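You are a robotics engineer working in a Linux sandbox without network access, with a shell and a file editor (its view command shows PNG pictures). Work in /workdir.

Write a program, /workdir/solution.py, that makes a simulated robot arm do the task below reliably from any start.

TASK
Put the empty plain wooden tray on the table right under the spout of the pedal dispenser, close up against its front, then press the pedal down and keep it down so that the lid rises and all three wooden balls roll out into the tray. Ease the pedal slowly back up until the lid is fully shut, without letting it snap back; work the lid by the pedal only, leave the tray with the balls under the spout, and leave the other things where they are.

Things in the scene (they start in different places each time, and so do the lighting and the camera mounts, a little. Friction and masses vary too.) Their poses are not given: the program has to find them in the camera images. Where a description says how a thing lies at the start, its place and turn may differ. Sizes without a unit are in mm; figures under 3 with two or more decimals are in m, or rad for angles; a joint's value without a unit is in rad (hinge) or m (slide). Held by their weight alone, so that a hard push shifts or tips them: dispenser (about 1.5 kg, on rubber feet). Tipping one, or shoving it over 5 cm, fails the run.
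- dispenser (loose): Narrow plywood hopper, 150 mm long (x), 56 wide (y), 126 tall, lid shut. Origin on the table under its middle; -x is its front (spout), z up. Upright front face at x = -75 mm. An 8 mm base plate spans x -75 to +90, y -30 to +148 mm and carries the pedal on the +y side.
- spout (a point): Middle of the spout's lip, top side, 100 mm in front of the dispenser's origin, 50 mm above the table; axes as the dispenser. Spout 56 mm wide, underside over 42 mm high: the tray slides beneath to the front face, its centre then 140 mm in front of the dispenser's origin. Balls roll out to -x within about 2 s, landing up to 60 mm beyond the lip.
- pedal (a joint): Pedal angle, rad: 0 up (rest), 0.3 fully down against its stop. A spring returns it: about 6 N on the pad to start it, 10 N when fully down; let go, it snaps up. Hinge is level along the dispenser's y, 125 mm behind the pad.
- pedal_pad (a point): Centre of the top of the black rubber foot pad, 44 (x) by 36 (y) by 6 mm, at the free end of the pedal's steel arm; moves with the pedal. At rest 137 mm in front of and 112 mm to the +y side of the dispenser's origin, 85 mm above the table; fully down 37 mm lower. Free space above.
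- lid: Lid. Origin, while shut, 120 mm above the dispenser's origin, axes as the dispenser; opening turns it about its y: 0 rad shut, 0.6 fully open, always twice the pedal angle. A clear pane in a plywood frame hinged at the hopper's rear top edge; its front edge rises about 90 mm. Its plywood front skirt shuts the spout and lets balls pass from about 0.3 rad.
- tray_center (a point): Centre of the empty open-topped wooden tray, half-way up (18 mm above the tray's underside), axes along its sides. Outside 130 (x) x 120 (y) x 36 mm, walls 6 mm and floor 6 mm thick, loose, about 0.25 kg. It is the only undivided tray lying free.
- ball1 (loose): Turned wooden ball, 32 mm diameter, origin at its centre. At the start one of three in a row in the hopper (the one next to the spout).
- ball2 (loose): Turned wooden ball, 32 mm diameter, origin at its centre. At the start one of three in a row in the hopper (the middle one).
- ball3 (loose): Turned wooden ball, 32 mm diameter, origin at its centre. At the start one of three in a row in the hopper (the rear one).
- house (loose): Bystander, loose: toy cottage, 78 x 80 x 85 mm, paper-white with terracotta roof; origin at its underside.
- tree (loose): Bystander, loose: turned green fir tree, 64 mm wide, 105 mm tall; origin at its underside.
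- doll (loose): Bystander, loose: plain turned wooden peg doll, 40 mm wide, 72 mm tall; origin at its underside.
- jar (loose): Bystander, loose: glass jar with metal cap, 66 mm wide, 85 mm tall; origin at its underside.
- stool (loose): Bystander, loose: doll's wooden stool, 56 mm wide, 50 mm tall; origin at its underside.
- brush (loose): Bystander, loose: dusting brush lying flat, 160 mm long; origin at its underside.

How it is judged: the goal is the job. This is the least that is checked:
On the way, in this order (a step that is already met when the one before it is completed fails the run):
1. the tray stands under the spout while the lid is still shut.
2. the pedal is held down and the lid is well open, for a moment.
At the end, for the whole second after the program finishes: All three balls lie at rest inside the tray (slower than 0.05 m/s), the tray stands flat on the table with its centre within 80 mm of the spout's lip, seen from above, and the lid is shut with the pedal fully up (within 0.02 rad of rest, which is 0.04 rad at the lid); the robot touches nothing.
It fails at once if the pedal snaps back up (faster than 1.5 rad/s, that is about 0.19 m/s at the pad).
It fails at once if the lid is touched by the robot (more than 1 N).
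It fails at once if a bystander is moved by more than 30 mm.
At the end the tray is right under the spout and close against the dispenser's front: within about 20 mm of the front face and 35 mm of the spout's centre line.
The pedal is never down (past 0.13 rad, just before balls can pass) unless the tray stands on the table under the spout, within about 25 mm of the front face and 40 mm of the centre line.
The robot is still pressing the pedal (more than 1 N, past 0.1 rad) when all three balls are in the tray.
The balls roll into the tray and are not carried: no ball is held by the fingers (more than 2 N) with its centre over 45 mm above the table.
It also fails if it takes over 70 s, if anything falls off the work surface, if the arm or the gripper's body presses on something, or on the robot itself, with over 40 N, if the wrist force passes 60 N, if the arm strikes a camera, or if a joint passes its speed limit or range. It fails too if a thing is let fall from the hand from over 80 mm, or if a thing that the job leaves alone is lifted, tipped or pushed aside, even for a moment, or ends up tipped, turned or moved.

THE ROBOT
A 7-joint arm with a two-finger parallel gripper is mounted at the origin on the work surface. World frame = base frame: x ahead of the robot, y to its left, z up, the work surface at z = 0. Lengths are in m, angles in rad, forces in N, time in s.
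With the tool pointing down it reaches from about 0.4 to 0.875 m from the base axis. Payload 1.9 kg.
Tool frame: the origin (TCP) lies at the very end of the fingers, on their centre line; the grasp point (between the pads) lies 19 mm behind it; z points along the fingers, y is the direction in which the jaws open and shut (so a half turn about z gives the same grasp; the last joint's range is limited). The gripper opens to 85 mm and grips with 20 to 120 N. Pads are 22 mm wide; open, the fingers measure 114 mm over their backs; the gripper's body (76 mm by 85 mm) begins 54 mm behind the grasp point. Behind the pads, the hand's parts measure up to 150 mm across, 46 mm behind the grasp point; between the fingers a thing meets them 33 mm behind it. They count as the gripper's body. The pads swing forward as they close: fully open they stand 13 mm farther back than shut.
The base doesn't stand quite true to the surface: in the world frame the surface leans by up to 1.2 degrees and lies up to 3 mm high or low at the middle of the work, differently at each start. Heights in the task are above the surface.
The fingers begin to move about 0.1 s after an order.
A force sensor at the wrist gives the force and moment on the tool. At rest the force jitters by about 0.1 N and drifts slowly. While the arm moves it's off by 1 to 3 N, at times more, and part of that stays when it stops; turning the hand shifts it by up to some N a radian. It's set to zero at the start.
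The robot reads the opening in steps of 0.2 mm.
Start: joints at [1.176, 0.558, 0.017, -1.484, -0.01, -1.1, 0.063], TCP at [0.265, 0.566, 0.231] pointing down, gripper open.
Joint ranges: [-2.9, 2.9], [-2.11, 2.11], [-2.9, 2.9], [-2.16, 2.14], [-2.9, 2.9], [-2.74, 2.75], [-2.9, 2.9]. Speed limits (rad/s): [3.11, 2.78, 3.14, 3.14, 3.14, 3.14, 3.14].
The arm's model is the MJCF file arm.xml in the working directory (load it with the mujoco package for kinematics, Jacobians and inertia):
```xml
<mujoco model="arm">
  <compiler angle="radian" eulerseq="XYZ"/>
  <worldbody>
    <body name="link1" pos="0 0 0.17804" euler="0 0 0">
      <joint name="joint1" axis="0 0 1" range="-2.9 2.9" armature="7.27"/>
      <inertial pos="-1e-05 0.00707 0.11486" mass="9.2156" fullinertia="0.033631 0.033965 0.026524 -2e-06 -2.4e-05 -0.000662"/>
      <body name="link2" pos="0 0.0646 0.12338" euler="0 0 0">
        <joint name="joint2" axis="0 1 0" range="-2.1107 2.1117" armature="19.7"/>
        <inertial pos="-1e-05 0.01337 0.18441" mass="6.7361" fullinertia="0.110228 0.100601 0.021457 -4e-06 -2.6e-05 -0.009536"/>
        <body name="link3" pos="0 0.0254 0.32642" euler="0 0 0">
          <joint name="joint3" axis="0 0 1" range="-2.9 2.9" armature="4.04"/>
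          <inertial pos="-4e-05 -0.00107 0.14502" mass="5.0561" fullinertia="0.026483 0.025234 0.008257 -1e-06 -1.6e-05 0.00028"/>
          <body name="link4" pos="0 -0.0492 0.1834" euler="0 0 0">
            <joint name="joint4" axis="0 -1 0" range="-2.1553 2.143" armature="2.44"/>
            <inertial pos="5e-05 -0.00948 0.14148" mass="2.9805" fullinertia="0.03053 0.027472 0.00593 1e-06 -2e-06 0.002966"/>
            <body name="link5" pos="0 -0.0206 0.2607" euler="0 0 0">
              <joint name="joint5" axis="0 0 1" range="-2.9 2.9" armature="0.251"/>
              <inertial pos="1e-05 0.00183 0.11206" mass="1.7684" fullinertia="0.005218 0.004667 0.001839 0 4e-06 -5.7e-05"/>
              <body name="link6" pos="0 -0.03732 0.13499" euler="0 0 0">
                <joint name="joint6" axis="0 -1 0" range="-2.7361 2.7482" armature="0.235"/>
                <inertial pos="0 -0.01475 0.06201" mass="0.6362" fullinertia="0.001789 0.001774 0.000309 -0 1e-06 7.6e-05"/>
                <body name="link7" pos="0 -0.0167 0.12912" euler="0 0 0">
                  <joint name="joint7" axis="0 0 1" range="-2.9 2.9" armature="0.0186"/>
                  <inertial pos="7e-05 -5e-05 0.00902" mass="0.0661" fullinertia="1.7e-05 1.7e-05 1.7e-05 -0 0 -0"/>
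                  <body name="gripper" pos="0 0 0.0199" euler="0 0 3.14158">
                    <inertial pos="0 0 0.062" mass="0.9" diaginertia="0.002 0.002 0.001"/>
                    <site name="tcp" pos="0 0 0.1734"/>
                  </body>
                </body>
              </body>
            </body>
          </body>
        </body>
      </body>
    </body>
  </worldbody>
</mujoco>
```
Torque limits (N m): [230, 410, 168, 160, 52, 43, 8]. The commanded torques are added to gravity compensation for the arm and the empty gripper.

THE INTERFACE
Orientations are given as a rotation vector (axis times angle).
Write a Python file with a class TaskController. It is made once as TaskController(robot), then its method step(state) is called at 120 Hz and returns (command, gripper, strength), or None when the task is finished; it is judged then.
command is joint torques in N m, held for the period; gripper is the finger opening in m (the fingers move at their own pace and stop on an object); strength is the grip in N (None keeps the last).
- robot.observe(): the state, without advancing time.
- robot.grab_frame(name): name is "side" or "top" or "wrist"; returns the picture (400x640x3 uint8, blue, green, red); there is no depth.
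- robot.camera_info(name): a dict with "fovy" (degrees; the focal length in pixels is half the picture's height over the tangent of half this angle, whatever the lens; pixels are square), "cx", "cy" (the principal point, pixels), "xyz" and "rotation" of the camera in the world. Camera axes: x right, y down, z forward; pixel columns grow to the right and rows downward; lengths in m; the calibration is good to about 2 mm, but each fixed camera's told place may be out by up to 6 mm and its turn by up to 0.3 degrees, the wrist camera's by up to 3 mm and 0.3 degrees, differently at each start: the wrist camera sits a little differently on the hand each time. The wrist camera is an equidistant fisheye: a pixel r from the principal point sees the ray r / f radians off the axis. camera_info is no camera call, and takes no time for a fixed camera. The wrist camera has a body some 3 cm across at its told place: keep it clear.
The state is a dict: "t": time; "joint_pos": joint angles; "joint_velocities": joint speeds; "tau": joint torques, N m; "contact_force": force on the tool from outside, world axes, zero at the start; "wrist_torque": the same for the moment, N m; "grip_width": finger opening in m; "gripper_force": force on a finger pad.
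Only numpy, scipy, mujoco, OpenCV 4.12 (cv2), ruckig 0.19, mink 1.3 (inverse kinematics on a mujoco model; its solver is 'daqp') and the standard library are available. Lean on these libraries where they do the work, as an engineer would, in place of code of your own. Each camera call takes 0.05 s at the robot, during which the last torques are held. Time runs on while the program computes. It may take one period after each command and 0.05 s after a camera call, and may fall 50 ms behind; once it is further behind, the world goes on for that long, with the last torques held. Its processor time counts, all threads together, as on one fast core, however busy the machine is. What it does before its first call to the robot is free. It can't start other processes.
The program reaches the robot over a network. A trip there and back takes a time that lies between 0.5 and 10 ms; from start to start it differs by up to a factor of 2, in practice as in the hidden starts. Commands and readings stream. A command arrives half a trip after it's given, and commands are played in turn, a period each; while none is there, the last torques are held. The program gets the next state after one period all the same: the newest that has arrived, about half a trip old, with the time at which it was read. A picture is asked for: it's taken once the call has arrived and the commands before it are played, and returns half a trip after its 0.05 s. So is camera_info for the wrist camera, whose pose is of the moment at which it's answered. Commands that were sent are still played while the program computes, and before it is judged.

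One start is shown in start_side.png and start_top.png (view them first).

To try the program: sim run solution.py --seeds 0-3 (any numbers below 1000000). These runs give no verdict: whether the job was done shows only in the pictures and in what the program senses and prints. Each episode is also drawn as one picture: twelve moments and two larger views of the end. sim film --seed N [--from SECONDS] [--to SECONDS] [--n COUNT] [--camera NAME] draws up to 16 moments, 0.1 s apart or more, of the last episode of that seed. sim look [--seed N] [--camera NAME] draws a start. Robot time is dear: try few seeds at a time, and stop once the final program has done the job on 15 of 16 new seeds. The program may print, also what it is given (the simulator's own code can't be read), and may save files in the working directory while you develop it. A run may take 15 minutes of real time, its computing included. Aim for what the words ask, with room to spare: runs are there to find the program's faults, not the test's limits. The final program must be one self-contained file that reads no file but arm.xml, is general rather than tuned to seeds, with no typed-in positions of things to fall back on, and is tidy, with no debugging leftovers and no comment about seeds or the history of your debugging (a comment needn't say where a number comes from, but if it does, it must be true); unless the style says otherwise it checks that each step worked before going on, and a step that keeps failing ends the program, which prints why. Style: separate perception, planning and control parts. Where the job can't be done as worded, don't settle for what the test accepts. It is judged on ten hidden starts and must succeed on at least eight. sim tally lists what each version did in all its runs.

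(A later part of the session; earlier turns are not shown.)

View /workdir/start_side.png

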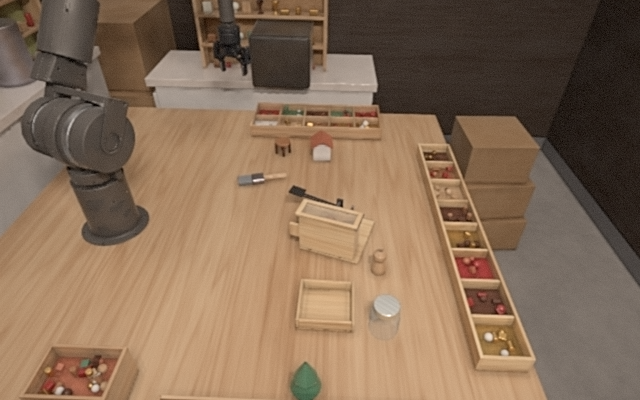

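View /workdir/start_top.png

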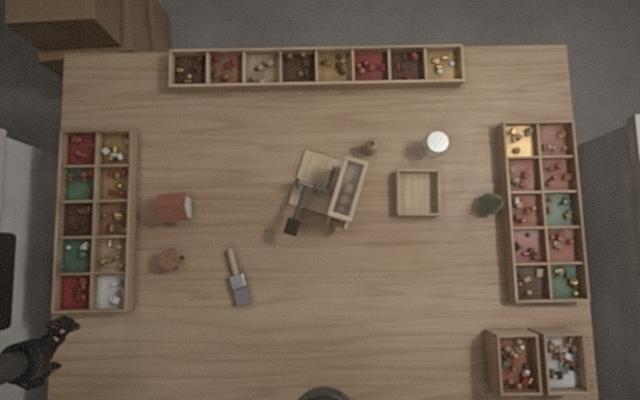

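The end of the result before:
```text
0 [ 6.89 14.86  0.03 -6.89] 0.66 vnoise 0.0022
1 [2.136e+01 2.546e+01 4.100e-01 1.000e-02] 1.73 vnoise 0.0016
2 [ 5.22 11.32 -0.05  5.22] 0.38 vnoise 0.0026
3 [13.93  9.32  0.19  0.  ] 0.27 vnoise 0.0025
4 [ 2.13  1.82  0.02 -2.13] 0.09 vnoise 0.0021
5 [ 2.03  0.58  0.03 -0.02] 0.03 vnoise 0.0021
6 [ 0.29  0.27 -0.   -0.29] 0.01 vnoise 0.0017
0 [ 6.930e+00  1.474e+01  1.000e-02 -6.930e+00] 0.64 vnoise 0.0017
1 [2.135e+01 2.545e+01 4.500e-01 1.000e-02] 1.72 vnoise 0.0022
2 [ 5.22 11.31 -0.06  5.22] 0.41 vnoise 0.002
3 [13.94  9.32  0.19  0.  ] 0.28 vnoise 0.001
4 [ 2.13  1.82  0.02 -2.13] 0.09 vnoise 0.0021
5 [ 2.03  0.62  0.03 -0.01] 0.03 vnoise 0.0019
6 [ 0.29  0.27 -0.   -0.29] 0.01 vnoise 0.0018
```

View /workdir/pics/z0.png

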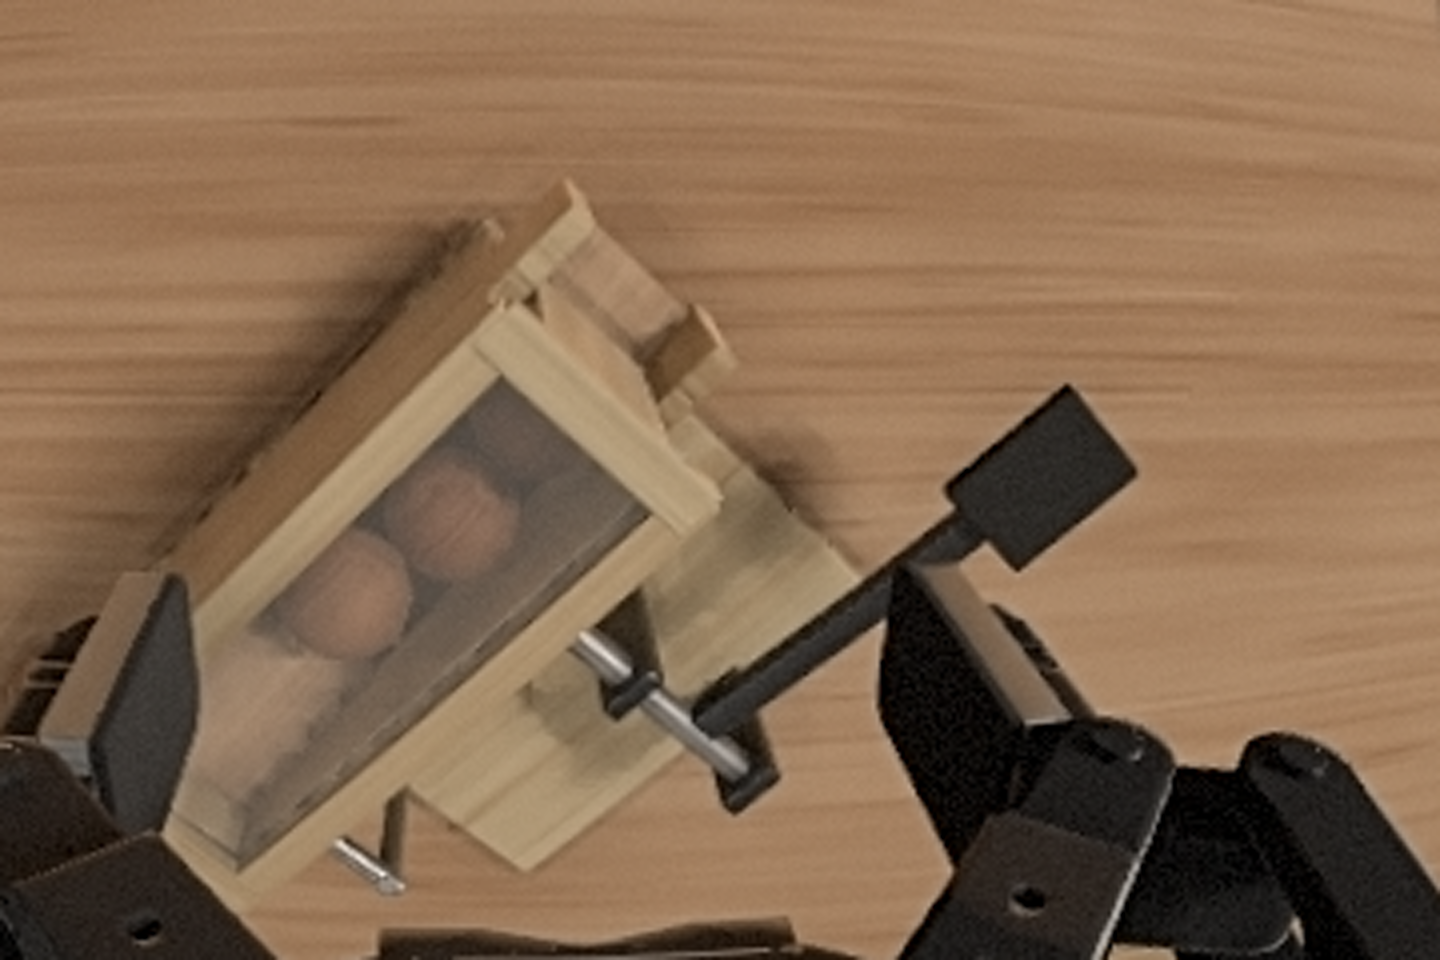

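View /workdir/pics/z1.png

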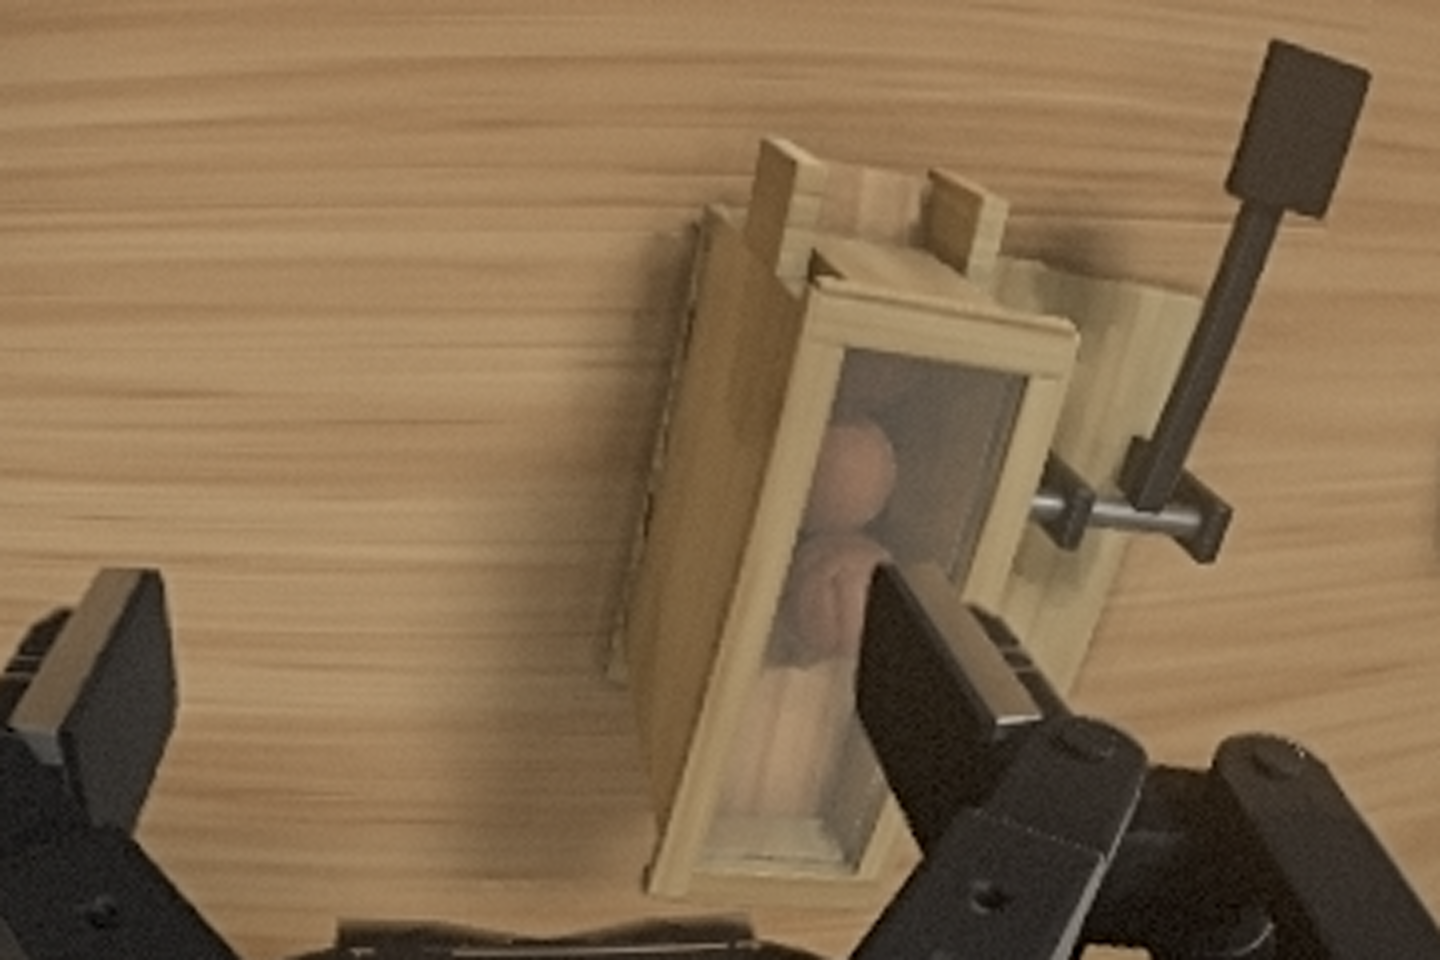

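```bash
cd /workdir; cat > an2.py <<'E'
import numpy as np,pickle,glob
from scipy.optimize import least_squares
from scipy.spatial.transform import Rotation as R
fs=sorted(glob.glob('data/cap*'))
D=[dict(pad=[(1069,385),(1138,470),(1018,570),(945,490)],lid=[(510,302),(722,497),(245,910)],pane=[(503,376),(652,512),(240,868)],arm=[(955,512),(985,542),(692,715),(720,738)],base=[(525,872),(485,218)]),
dict(pad=[(1272,40),(1370,73),(1323,217),(1227,190)],lid=[(815,283),(1078,330),(650,892)],pane=[(846,347),(1028,376),(857,872),(692,868)],arm=[(1243,203),(1282,212),(1137,503),(1163,510)],base=[(708,205),(608,682)])]
for f,dd in zip(fs,D):
    S=pickle.load(open(f,'rb'))[0][4];I=S['info'];F=200/np.tan(np.radians(I['fovy']/2))
    def bp(px,z):
        p=(np.array(px)+.5)/4-.5+[200,110]-[I['cx'],I['cy']];r=np.linalg.norm(p,axis=1,keepdims=True)
        d=R.from_rotvec(I['rotation']).apply(np.c_[p/r*np.sin(r/F),np.cos(r/F)]);return I['xyz']+d*(z-I['xyz'][2])/d[:,2:]
    for dz in (-.005,0,.005):
        pad=bp(dd['pad'],.085+dz);pn=bp(dd['pane'],.126+dz);ax=pn[2]-pn[1];yaw=np.arctan2(ax[1],ax[0]);Rz=R.from_euler('z',yaw)
        o=pad.mean(0)-Rz.apply([-.137,.112,.085]);print('dz',dz,o,np.degrees(yaw))
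        for k,z in dict(pad=.085,lid=.126,pane=.126,arm=.08,base=.008).items(): print('  ',k,(Rz.inv().apply(bp(dd[k],z+dz)-o)[:,:2]*1e3).round(1).tolist())
E
python an2.py
```

```text
dz -0.005 [ 0.69127806 -0.03104953 -0.005     ] -43.88921838869237
   pad [[-158.4, 95.5], [-158.9, 131.9], [-115.4, 128.2], [-115.3, 92.3]]
   lid [[-79.5, -33.3], [-80.2, 30.0], [85.7, 31.7]]
   pane [[-67.2, -23.4], [-67.3, 21.4], [74.6, 21.4]]
   arm [[-113.2, 102.8], [-113.7, 116.9], [-21.7, 96.0], [-21.8, 108.1]]
   base [[94.9, 149.4], [-71.8, -32.5]]
dz 0 [ 6.89075389e-01 -3.37137918e-02  2.77555756e-17] -43.88921838869236
   pad [[-158.0, 95.8], [-158.5, 131.6], [-115.8, 127.9], [-115.7, 92.6]]
   lid [[-80.6, -30.9], [-81.4, 31.1], [81.1, 32.7]]
   pane [[-68.6, -21.1], [-68.7, 22.7], [70.2, 22.7]]
   arm [[-113.6, 103.0], [-114.1, 116.9], [-23.7, 96.3], [-23.8, 108.2]]
   base [[91.7, 149.6], [-72.8, -29.7]]
dz 0.005 [ 0.68687272 -0.03637805  0.005     ] -43.88921838869238
   pad [[-157.6, 96.1], [-158.1, 131.2], [-116.2, 127.7], [-116.1, 93.0]]
   lid [[-81.8, -28.5], [-82.5, 32.2], [76.5, 33.8]]
   pane [[-70.0, -18.9], [-70.1, 24.0], [65.9, 24.0]]
   arm [[-114.0, 103.2], [-114.5, 116.9], [-25.7, 96.7], [-25.8, 108.4]]
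   base [[88.4, 149.8], [-73.7, -27.0]]
dz -0.005 [ 0.69034407  0.08099661 -0.005     ] -8.921024818786675
   pad [[-157.8, 95.8], [-158.2, 132.9], [-115.9, 127.5], [-116.1, 91.7]]
   lid [[-79.9, -30.9], [-80.0, 32.6], [82.5, -30.9]]
   pane [[-67.6, -21.0], [-67.8, 23.2], [71.4, 23.2], [73.1, -22.0]]
   arm [[-113.5, 101.7], [-113.9, 116.2], [-24.9, 95.4], [-23.8, 105.3]]
   base [[-73.8, -31.2], [91.9, -29.6]]
dz 0 [6.89874175e-01 7.71224029e-02 2.77555756e-17] -8.921024818786686
   pad [[-157.5, 96.1], [-157.8, 132.6], [-116.2, 127.2], [-116.4, 92.1]]
   lid [[-81.1, -28.6], [-81.1, 33.5], [78.0, -28.6]]
   pane [[-69.0, -18.9], [-69.2, 24.4], [67.1, 24.4], [68.8, -19.9]]
   arm [[-113.9, 102.0], [-114.3, 116.1], [-26.9, 95.8], [-25.8, 105.5]]
   base [[-74.7, -28.4], [88.7, -26.8]]
dz 0.005 [0.68940428 0.07324819 0.005     ] -8.921024818786684
   pad [[-157.1, 96.4], [-157.5, 132.2], [-116.6, 126.9], [-116.8, 92.4]]
   lid [[-82.3, -26.3], [-82.3, 34.5], [73.4, -26.3]]
   pane [[-70.4, -16.8], [-70.6, 25.5], [62.8, 25.5], [64.4, -17.8]]
   arm [[-114.4, 102.2], [-114.7, 116.1], [-28.8, 96.1], [-27.7, 105.7]]
   base [[-75.6, -25.5], [85.5, -24.0]]
```

```bash
cd /workdir; cat > solution.py <<'E'
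"""Seat the tray under the pedal dispenser's spout and pedal the three balls into it.

Perception finds things by matching their known shapes to the pictures, planning
turns them into hand poses and joint paths, control follows those paths with
torques, and TaskController runs the steps and checks each one.

Units are m, rad, N and s.  A thing's pose is (x, y, z, yaw) of the middle of its
underside.  A hand pose is (x, y, z, yaw, lean) of the TCP: the fingers point down,
the camera is on the side given by yaw, and lean tips the wrist towards that side.
"""
import itertools
from dataclasses import dataclass

import cv2
import mink
import mujoco
import numpy as np
import ruckig
from scipy.interpolate import CubicSpline
from scipy.optimize import minimize
from scipy.spatial.transform import Rotation

cv2.setNumThreads(1)

PERIOD = 1 / 120

TRAY_HALF = np.array([0.065, 0.060])
TRAY_HEIGHT = 0.036
TRAY_WALL = 0.006
BALL_RADIUS = 0.016
BALL_COUNT = 3

# In the dispenser's frame.
FRONT_X = -0.075
LIP_X = -0.100
LID_TOP = 0.126
PAD = np.array([-0.137, 0.112, 0.085])
HINGE = np.array([-0.013, 0.112, 0.060])
PAD_HALF = np.array([0.022, 0.018])
PAD_SLOPE = 0.15


class StepFailed(Exception):
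    """A step did not work and cannot be put right."""


def wrap(angle):
    return (angle + np.pi) % (2 * np.pi) - np.pi


def to_world(pose, points):
    """Points given in the frame of `pose`; the leading axes broadcast."""
    pose, points = np.asarray(pose), np.asarray(points)
    c, s = np.cos(pose[..., 3]), np.sin(pose[..., 3])
    x, y, z = np.moveaxis(points, -1, 0)
    return np.stack([pose[..., 0] + c * x - s * y, pose[..., 1] + s * x + c * y, pose[..., 2] + z], -1)


def to_local(pose, points):
    return to_world(np.array([0, 0, 0, -pose[3]]), np.asarray(points) - pose[:3])


def grid(*axes):
    return np.stack(np.meshgrid(*axes, indexing="ij"), -1)


# ---------------------------------------------------------------- perception

class View:
    """A calibrated picture.  It is kept in log colour, where contrast does not depend on the light."""

    def __init__(self, picture, info, fisheye):
        self.image = np.log(cv2.GaussianBlur(picture.astype(np.float32), (0, 0), 0.7) + 8)
        self.focal = picture.shape[0] / 2 / np.tan(np.radians(info["fovy"]) / 2)
        self.centre = info["cx"], info["cy"]
        self.position = np.array(info["xyz"], np.float32)
        self.rotation = Rotation.from_rotvec(info["rotation"]).as_matrix().astype(np.float32)
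        self.fisheye = fisheye

    def project(self, points):
        x, y, z = np.moveaxis((np.asarray(points, np.float32) - self.position) @ self.rotation, -1, 0)
        if self.fisheye:
            off_axis = np.sqrt(x * x + y * y) + 1e-9
            scale = np.arctan2(off_axis, z) / off_axis
        else:
            scale = 1 / z
        scale *= self.focal
        return (x * scale + self.centre[0]).astype(np.float32), (y * scale + self.centre[1]).astype(np.float32)

    def sample(self, points):
        """The colour seen at each world point."""
        u, v = (c.reshape(len(points), -1) for c in self.project(points))
        colours = cv2.remap(self.image, u, v, cv2.INTER_LINEAR, borderMode=cv2.BORDER_REPLICATE)
        return colours.reshape(points.shape)


class PlanView:
    """The brightness of a level plane as a map whose axes are turned by `yaw`."""

    CELL = 0.003
    EXTENT = 0.6
    NEAREST, FARTHEST = 0.33, 0.92

    def __init__(self, view, centre, height, yaw):
        self.frame = np.array([*centre, height, yaw])
        self.size = size = round(2 * self.EXTENT / self.CELL)
        corners = np.float32([[0, 0], [size, 0], [size, size], [0, size]])
        pixels = np.stack(view.project(self.point(corners[:, 1], corners[:, 0])), -1)
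        self.map = cv2.warpPerspective(cv2.cvtColor(view.image, cv2.COLOR_BGR2GRAY),
                                       cv2.getPerspectiveTransform(pixels, corners), (size, size),
                                       borderMode=cv2.BORDER_REPLICATE)

    def point(self, row, column):
        local = np.stack([row * self.CELL - self.EXTENT, column * self.CELL - self.EXTENT, 0 * row], -1)
        return to_world(self.frame, local)

    def box(self, x, y, length, width):
        """For every cell, the mean brightness of a box whose centre lies (x, y) from it."""
        kernel = [2 * int(side / self.CELL / 2) + 1 for side in (width, length)]
        return np.roll(cv2.blur(self.map, kernel), (-round(x / self.CELL), -round(y / self.CELL)), (0, 1))

    def best(self, score):
        """The highest score within the arm's reach, and the pose at which it lies."""
        rows, columns = np.nonzero(score > 0)
        points = self.point(rows, columns)
        reach = np.hypot(points[:, 0], points[:, 1])
        scores = np.where((reach > self.NEAREST) & (reach < self.FARTHEST), score[rows, columns], 0)
        if not scores.any():
            return 0.0, None
        i = scores.argmax()
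        return scores[i], np.array([*points[i, :2], 0.0, self.frame[3]])


def tray_likeness(plan):
    """Four bright rims of the right size around a floor about as bright as they are."""
    sides = []
    for axis, sign in itertools.product((0, 1), (-1, 1)):
        order = slice(None, None, 1 - 2 * axis)
        middle = TRAY_HALF[axis] - TRAY_WALL / 2
        inner, rim, outer = (plan.box(*(sign * (middle + shift), 0)[order], *(0, 0.1)[order])
                             for shift in (-TRAY_WALL, 0, TRAY_WALL))
        sides.append(np.minimum(rim - (inner + outer) / 2, 0.2))
    floor = plan.box(0, 0, 0.08, 0.08)
    unevenness = cv2.blur(np.abs(plan.map - floor), (27, 27))
    return (np.min(sides, 0) + np.mean(sides, 0)) / 2 - np.maximum(unevenness - 0.05, 0) - 0.02


def pedal_likeness(plan):
    """A black pad, brighter on three sides, with a thin dark arm leaving the fourth."""
    pad = plan.box(0, 0, 0.034, 0.026)
    around = [plan.box(-0.031, 0, 0.009, 0.03), plan.box(0, 0.027, 0.04, 0.009), plan.box(0, -0.027, 0.04, 0.009)]
    contrasts = [np.min(around, 0) - pad]
    for x in (0.045, 0.085):
        flanks = np.minimum(plan.box(x, 0.015, 0.04, 0), plan.box(x, -0.015, 0.04, 0))
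        contrasts.append(flanks - plan.box(x, 0, 0.04, 0.006))
    return (np.min(contrasts, 0) + np.mean(contrasts, 0)) / 2 - 0.25


def search_table(top, likeness, height, yaws):
    """The pose that best answers `likeness` in the overhead picture, or None."""
    axis = top.rotation[:, 2]
    centre = (top.position - axis * top.position[2] / axis[2])[:2]
    plans = (PlanView(top, centre, height, yaw) for yaw in yaws)
    return max((plan.best(likeness(plan)) for plan in plans), key=lambda found: found[0])[1]


class Outline:
    """A thing's level edges, fitted to pictures by the contrast across them."""

    PIECE = 0.03
    SAMPLES = 4
    SATURATION = 0.2

    def __init__(self, edges):
        """`edges` holds (start, end, facing); with a facing, the edge shows only from that side."""
        points, normals, facings = [], [], []
        for start, end, facing in edges:
            start, along = np.array(start), np.subtract(end, start)
            pieces = max(1, round(np.linalg.norm(along) / self.PIECE))
            shares = np.linspace(0.06, 0.94, pieces * self.SAMPLES).reshape(pieces, -1, 1)
            points.extend(start + shares * along)
            normals += [np.cross(along, [0, 0, 1]) / np.linalg.norm(along)] * pieces
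            facings += [facing] * pieces
        self.points, self.normals, self.facings = (np.array(a, np.float32) for a in (points, normals, facings))

    def _probes(self, view, pose, gap):
        sight = to_local(pose, view.position) - self.points.mean(1)
        shown = (sight * self.facings).sum(1) >= 0
        across = gap * self.normals[shown, None]
        return np.stack([self.points[shown] + across, self.points[shown] - across])

    def _score(self, views, probes, poses):
        strengths = []
        for view, probe in zip(views, probes):
            colours = view.sample(to_world(np.float32(poses)[:, None, None, None], probe))
            contrast = np.linalg.norm((colours[:, 0] - colours[:, 1]).mean(2), axis=-1)
            strengths.append(np.tanh(contrast / self.SATURATION))
        return np.concatenate(strengths, 1).mean(1)

    def fit(self, views, guess, spread):
        """The best pose within about `spread` of `guess`, and its score from 0 to 1."""
        step = np.array([0.003, 0.003, 0.005, 0.035])
        counts = np.round(np.array(spread) / step)
        poses = guess + grid(*(np.arange(-n, n + 1) for n in counts)).reshape(-1, 4) * step
        wide, narrow = ([self._probes(view, guess, gap) for view in views] for gap in (0.002, 0.0012))
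        scores = np.concatenate([self._score(views, wide, part)
                                 for part in np.array_split(poses, len(poses) // 200 + 1)])
        free = np.diag(step)[counts > 0]
        simplex = 0.5 * np.eye(len(free) + 1, len(free), -1)
        fits = []
        for start in poses[np.argsort(-scores)[:4]]:
            result = minimize(lambda x: -self._score(views, narrow, [start + x @ free])[0], simplex[0],
                              method="Nelder-Mead", options=dict(initial_simplex=simplex, xatol=0.03, fatol=1e-3))
            fits.append((start + result.x @ free, -result.fun))
        return max(fits, key=lambda fit: fit[1])


def rectangle(centre, half, facing=0, slope=0.0):
    """Four edges; facing is 1 for those seen only from outside and -1 from inside."""
    signs = np.array([[1, -1], [1, 1], [-1, 1], [-1, -1]])
    corners = [centre + np.array([x, y, -slope * x]) for x, y in signs * half]
    outwards = np.array([[1, 0, 0], [0, 1, 0], [-1, 0, 0], [0, -1, 0]])
    return [(corners[i], corners[(i + 1) % 4], facing * outwards[i]) for i in range(4)]


TRAY_OUTLINE = Outline(
    rectangle([0, 0, TRAY_HEIGHT], TRAY_HALF)
    + rectangle([0, 0, TRAY_HEIGHT], TRAY_HALF - TRAY_WALL)
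    + rectangle([0, 0, TRAY_WALL], TRAY_HALF - TRAY_WALL, facing=-1)
    + rectangle([0, 0, 0], TRAY_HALF, facing=1))

DISPENSER_OUTLINE = Outline(
    2 * rectangle(PAD, PAD_HALF, slope=PAD_SLOPE)
    + rectangle([-0.070, PAD[1], 0.071], [0.040, 0.006], slope=PAD_SLOPE)[1::2]  # pedal arm
    + rectangle([-0.001, 0, LID_TOP], [0.080, 0.031])  # lid frame
    + rectangle([0, 0, LID_TOP], [0.069, 0.022]))  # pane


def spot_tray(top):
    pose = search_table(top, tray_likeness, TRAY_HEIGHT, np.radians(np.arange(-90, 90, 4)))
    if pose is not None:
        return TRAY_OUTLINE.fit([top], pose, (0.006, 0.006, 0, 0.07))[0]


def spot_dispenser(top):
    pad = search_table(top, pedal_likeness, PAD[2], np.radians(np.arange(-180, 180, 6)))
    if pad is not None:
        guess = np.append(to_world(pad, -PAD * [1, 1, 0]), pad[3])
        return DISPENSER_OUTLINE.fit([top], guess, (0.018, 0.018, 0, 0.1))[0]
E
cat > t1.py <<'E'
import pickle,glob,time,sys
from solution import *
import solution as S
sh=pickle.load(open(sorted(glob.glob('data/cap*'))[0],'rb'))[0]
def draw(im,view,O,pose,k,off,col=(0,255,0)):
    u,v=view.project(to_world(pose,O.points.reshape(-1,3)))
    for a,b in zip(u,v): cv2.circle(im,(int((a-off[0]+.5)*k),int((b-off[1]+.5)*k)),1 if k>1 else 0,col,-1)
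if __name__=='__main__':
  out=[];res=[]
  for s in range(48):
    im=cv2.imread(f'data/top_{s}.png');v=View(im,sh[0]['info'],False);t=time.process_time()
    a=spot_tray(v);t1=time.process_time();b=spot_dispenser(v);t2=time.process_time()
    c=v.position[:2]+[.09,0]
    def sc(f,h,p):
        pl=PlanView(v,c,h,p[3]);m=f(pl);x,q=pl.best(m)
        far=np.linalg.norm(pl.point(*np.indices(m.shape))[...,:2]-q[:2],axis=-1)>.05
        return round(float(x),3),round(float(pl.best(np.where(far,m+.1,0))[0])-.1,3)
    print(s,a.round(3),b.round(3),sc(tray_likeness,.036,a),sc(pedal_likeness,.085,b),round(t1-t,2),round(t2-t1,2))
    im=im[80:340,120:520].copy();draw(im,v,TRAY_OUTLINE,a,1,(120,80));draw(im,v,DISPENSER_OUTLINE,b,1,(120,80));out.append(im);res.append((a,b))
  pickle.dump(res,open('data/coarse.pk','wb'))
  cv2.imwrite('pics/m0.png',np.vstack([np.hstack([x[:230,50:370] for x in out[i*6:i*6+6]]) for i in range(8)]))
E
python t1.py
```

View /workdir/pics/m0.png

```text
0 [ 0.535 -0.322  0.    -0.093] [ 0.688 -0.035  0.    -0.772] (0.09, 0.031) (0.378, 0.027) 0.87 0.78
1 [ 0.566 -0.303  0.    -0.294] [ 0.682  0.097  0.    -0.175] (0.112, 0.03) (0.398, 0.011) 0.67 0.72
2 [ 0.67  -0.281  0.    -0.382] [-0.045 -0.449  0.     3.135] (0.082, 0.022) (0.325, 0.066) 0.46 0.76
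3 [ 0.48  -0.138  0.    -0.259] [ 0.691 -0.703  0.    -0.006] (0.057, 0.03) (0.164, 0.059) 0.68 0.71
4 [ 0.579 -0.113  0.     0.165] [-0.048 -0.374  0.    -3.143] (0.062, 0.031) (0.408, 0.246) 0.72 0.74
5 [ 0.04  -0.513  0.     1.527] [ 0.667  0.165  0.    -0.382] (0.026, 0.023) (0.6, 0.196) 0.76 0.7
6 [ 0.594 -0.34   0.    -0.084] [ 0.701  0.03   0.    -0.098] (0.062, 0.035) (0.249, -0.003) 0.61 0.66
Traceback (most recent call last):
  File "/workdir/t1.py", line 18, in <module>
    print(s,a.round(3),b.round(3),sc(tray_likeness,.036,a),sc(pedal_likeness,.085,b),round(t1-t,2),round(t2-t1,2))
                                                           ~~^^^^^^^^^^^^^^^^^^^^^^^
  File "/workdir/t1.py", line 16, in sc
    far=np.linalg.norm(pl.point(*np.indices(m.shape))[...,:2]-q[:2],axis=-1)>.05
                                                              ~^^^^
TypeError: 'NoneType' object is not subscriptable
```

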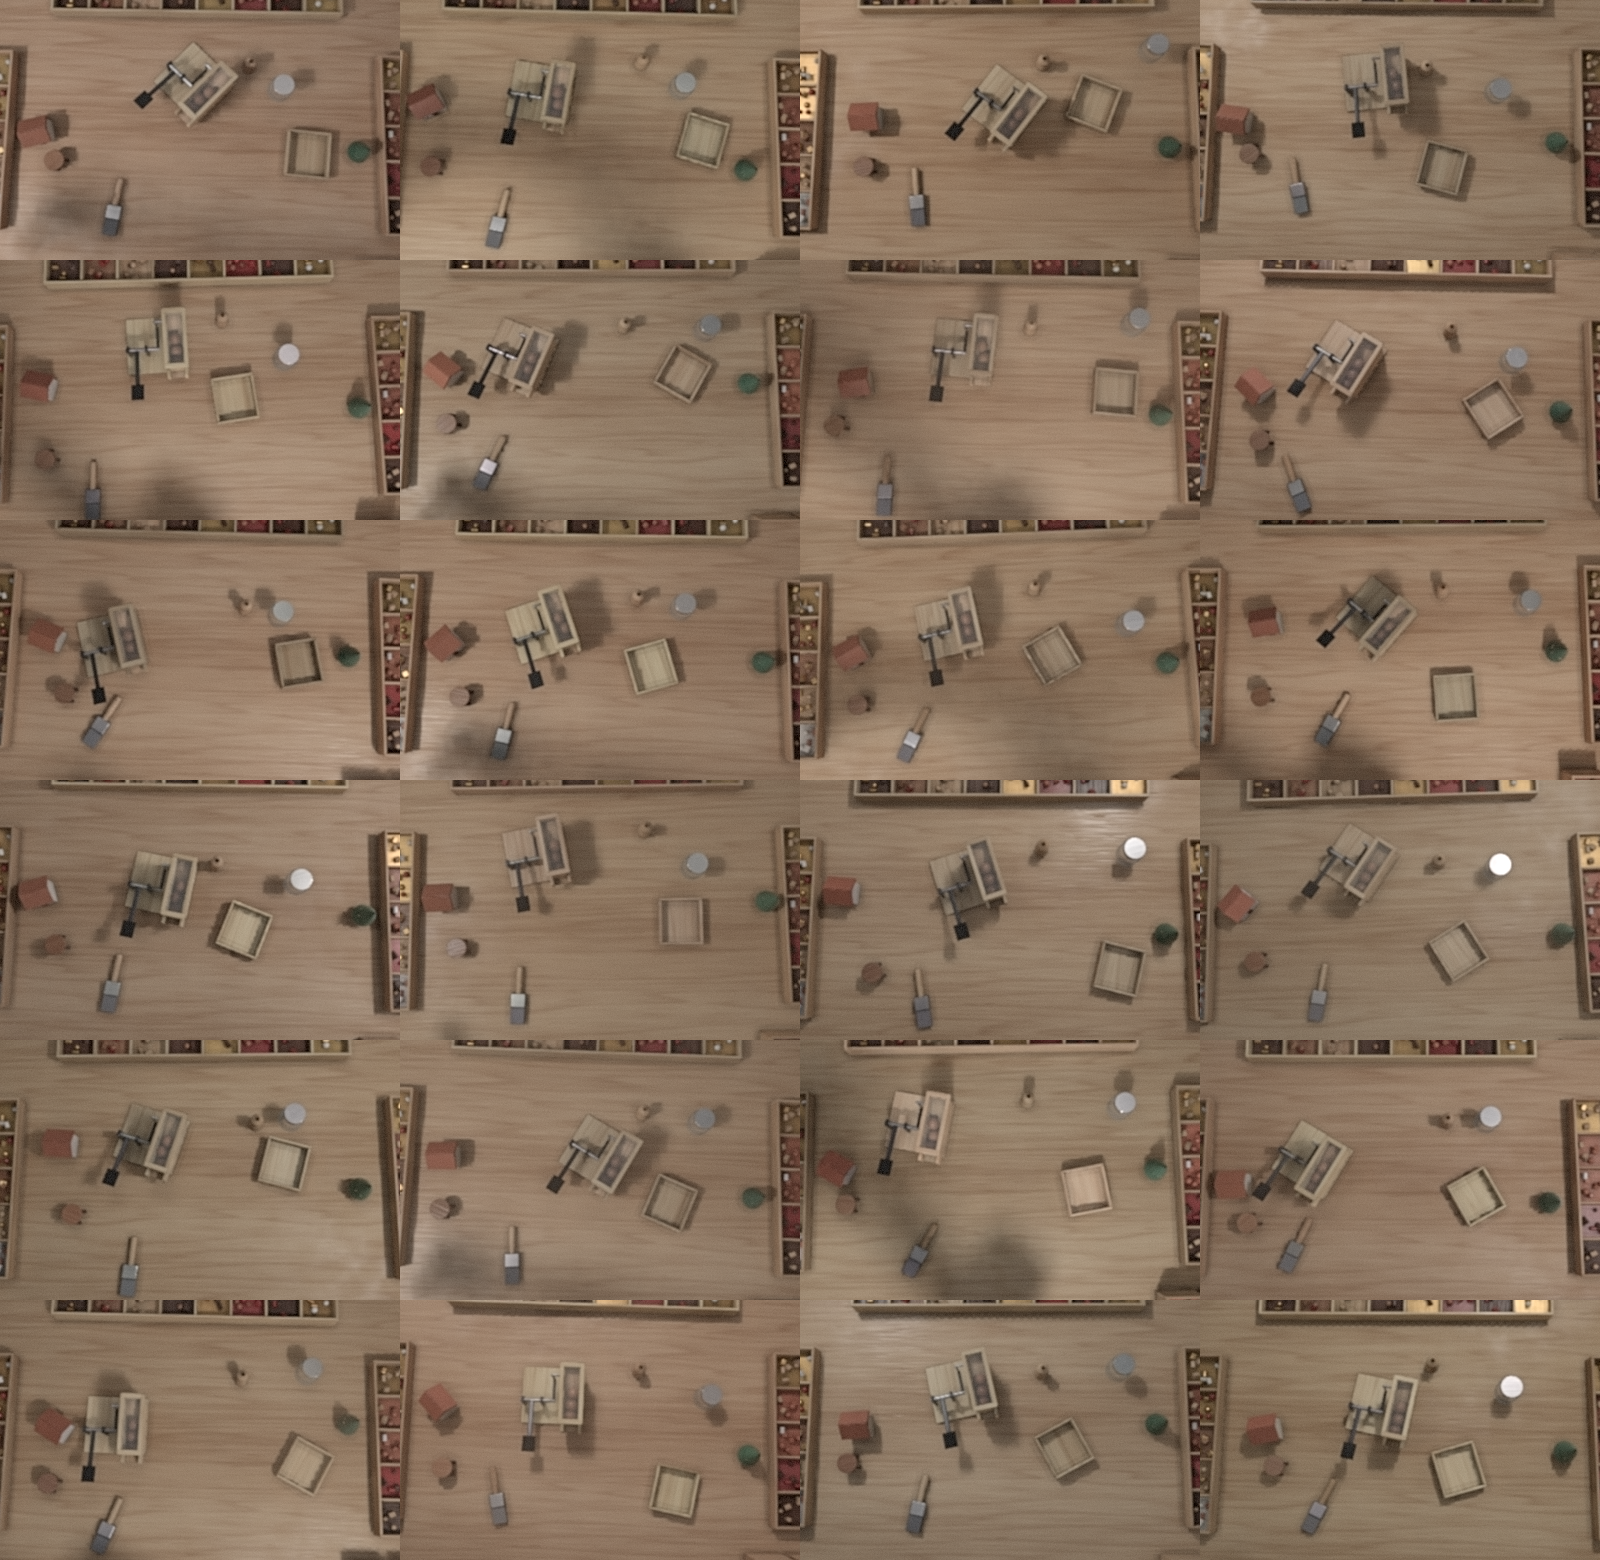

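```bash
cd /workdir; cat > t2.py <<'E'
from solution import *
out=[]
for s in (0,5,7,16,30,32,42,46):
    im=cv2.imread(f'data/top_{s}.png');L=np.log(cv2.GaussianBlur(im.astype('f4'),(0,0),1.3)+8)
    ch=np.dstack([L[...,2]-L[...,1],L[...,1]-L[...,0]]);med=np.median(ch[100:300,200:440].reshape(-1,2),0)
    d=np.linalg.norm(ch-med,axis=2);print(med)
    g=cv2.cvtColor(L,cv2.COLOR_BGR2GRAY);gr=np.hypot(cv2.Sobel(g,-1,1,0),cv2.Sobel(g,-1,0,1))/8
    out.append(np.hstack([im,np.dstack([np.clip(d*1500,0,255)]*3).astype('u1'),np.dstack([np.clip(gr*4000,0,255)]*3).astype('u1')]))
cv2.imwrite('pics/m0.png',np.vstack(out[:4]));cv2.imwrite('pics/m1.png',np.vstack(out[4:]))
E
python t2.py
```

View /workdir/pics/m1.png

```text
[0.18109512 0.16677952]
[0.15042472 0.17780018]
[0.17746258 0.18210077]
[0.15151381 0.1899612 ]
[0.14719367 0.19578266]
[0.15380645 0.17751026]
[0.14629388 0.19011593]
[0.16212392 0.1969409 ]
```

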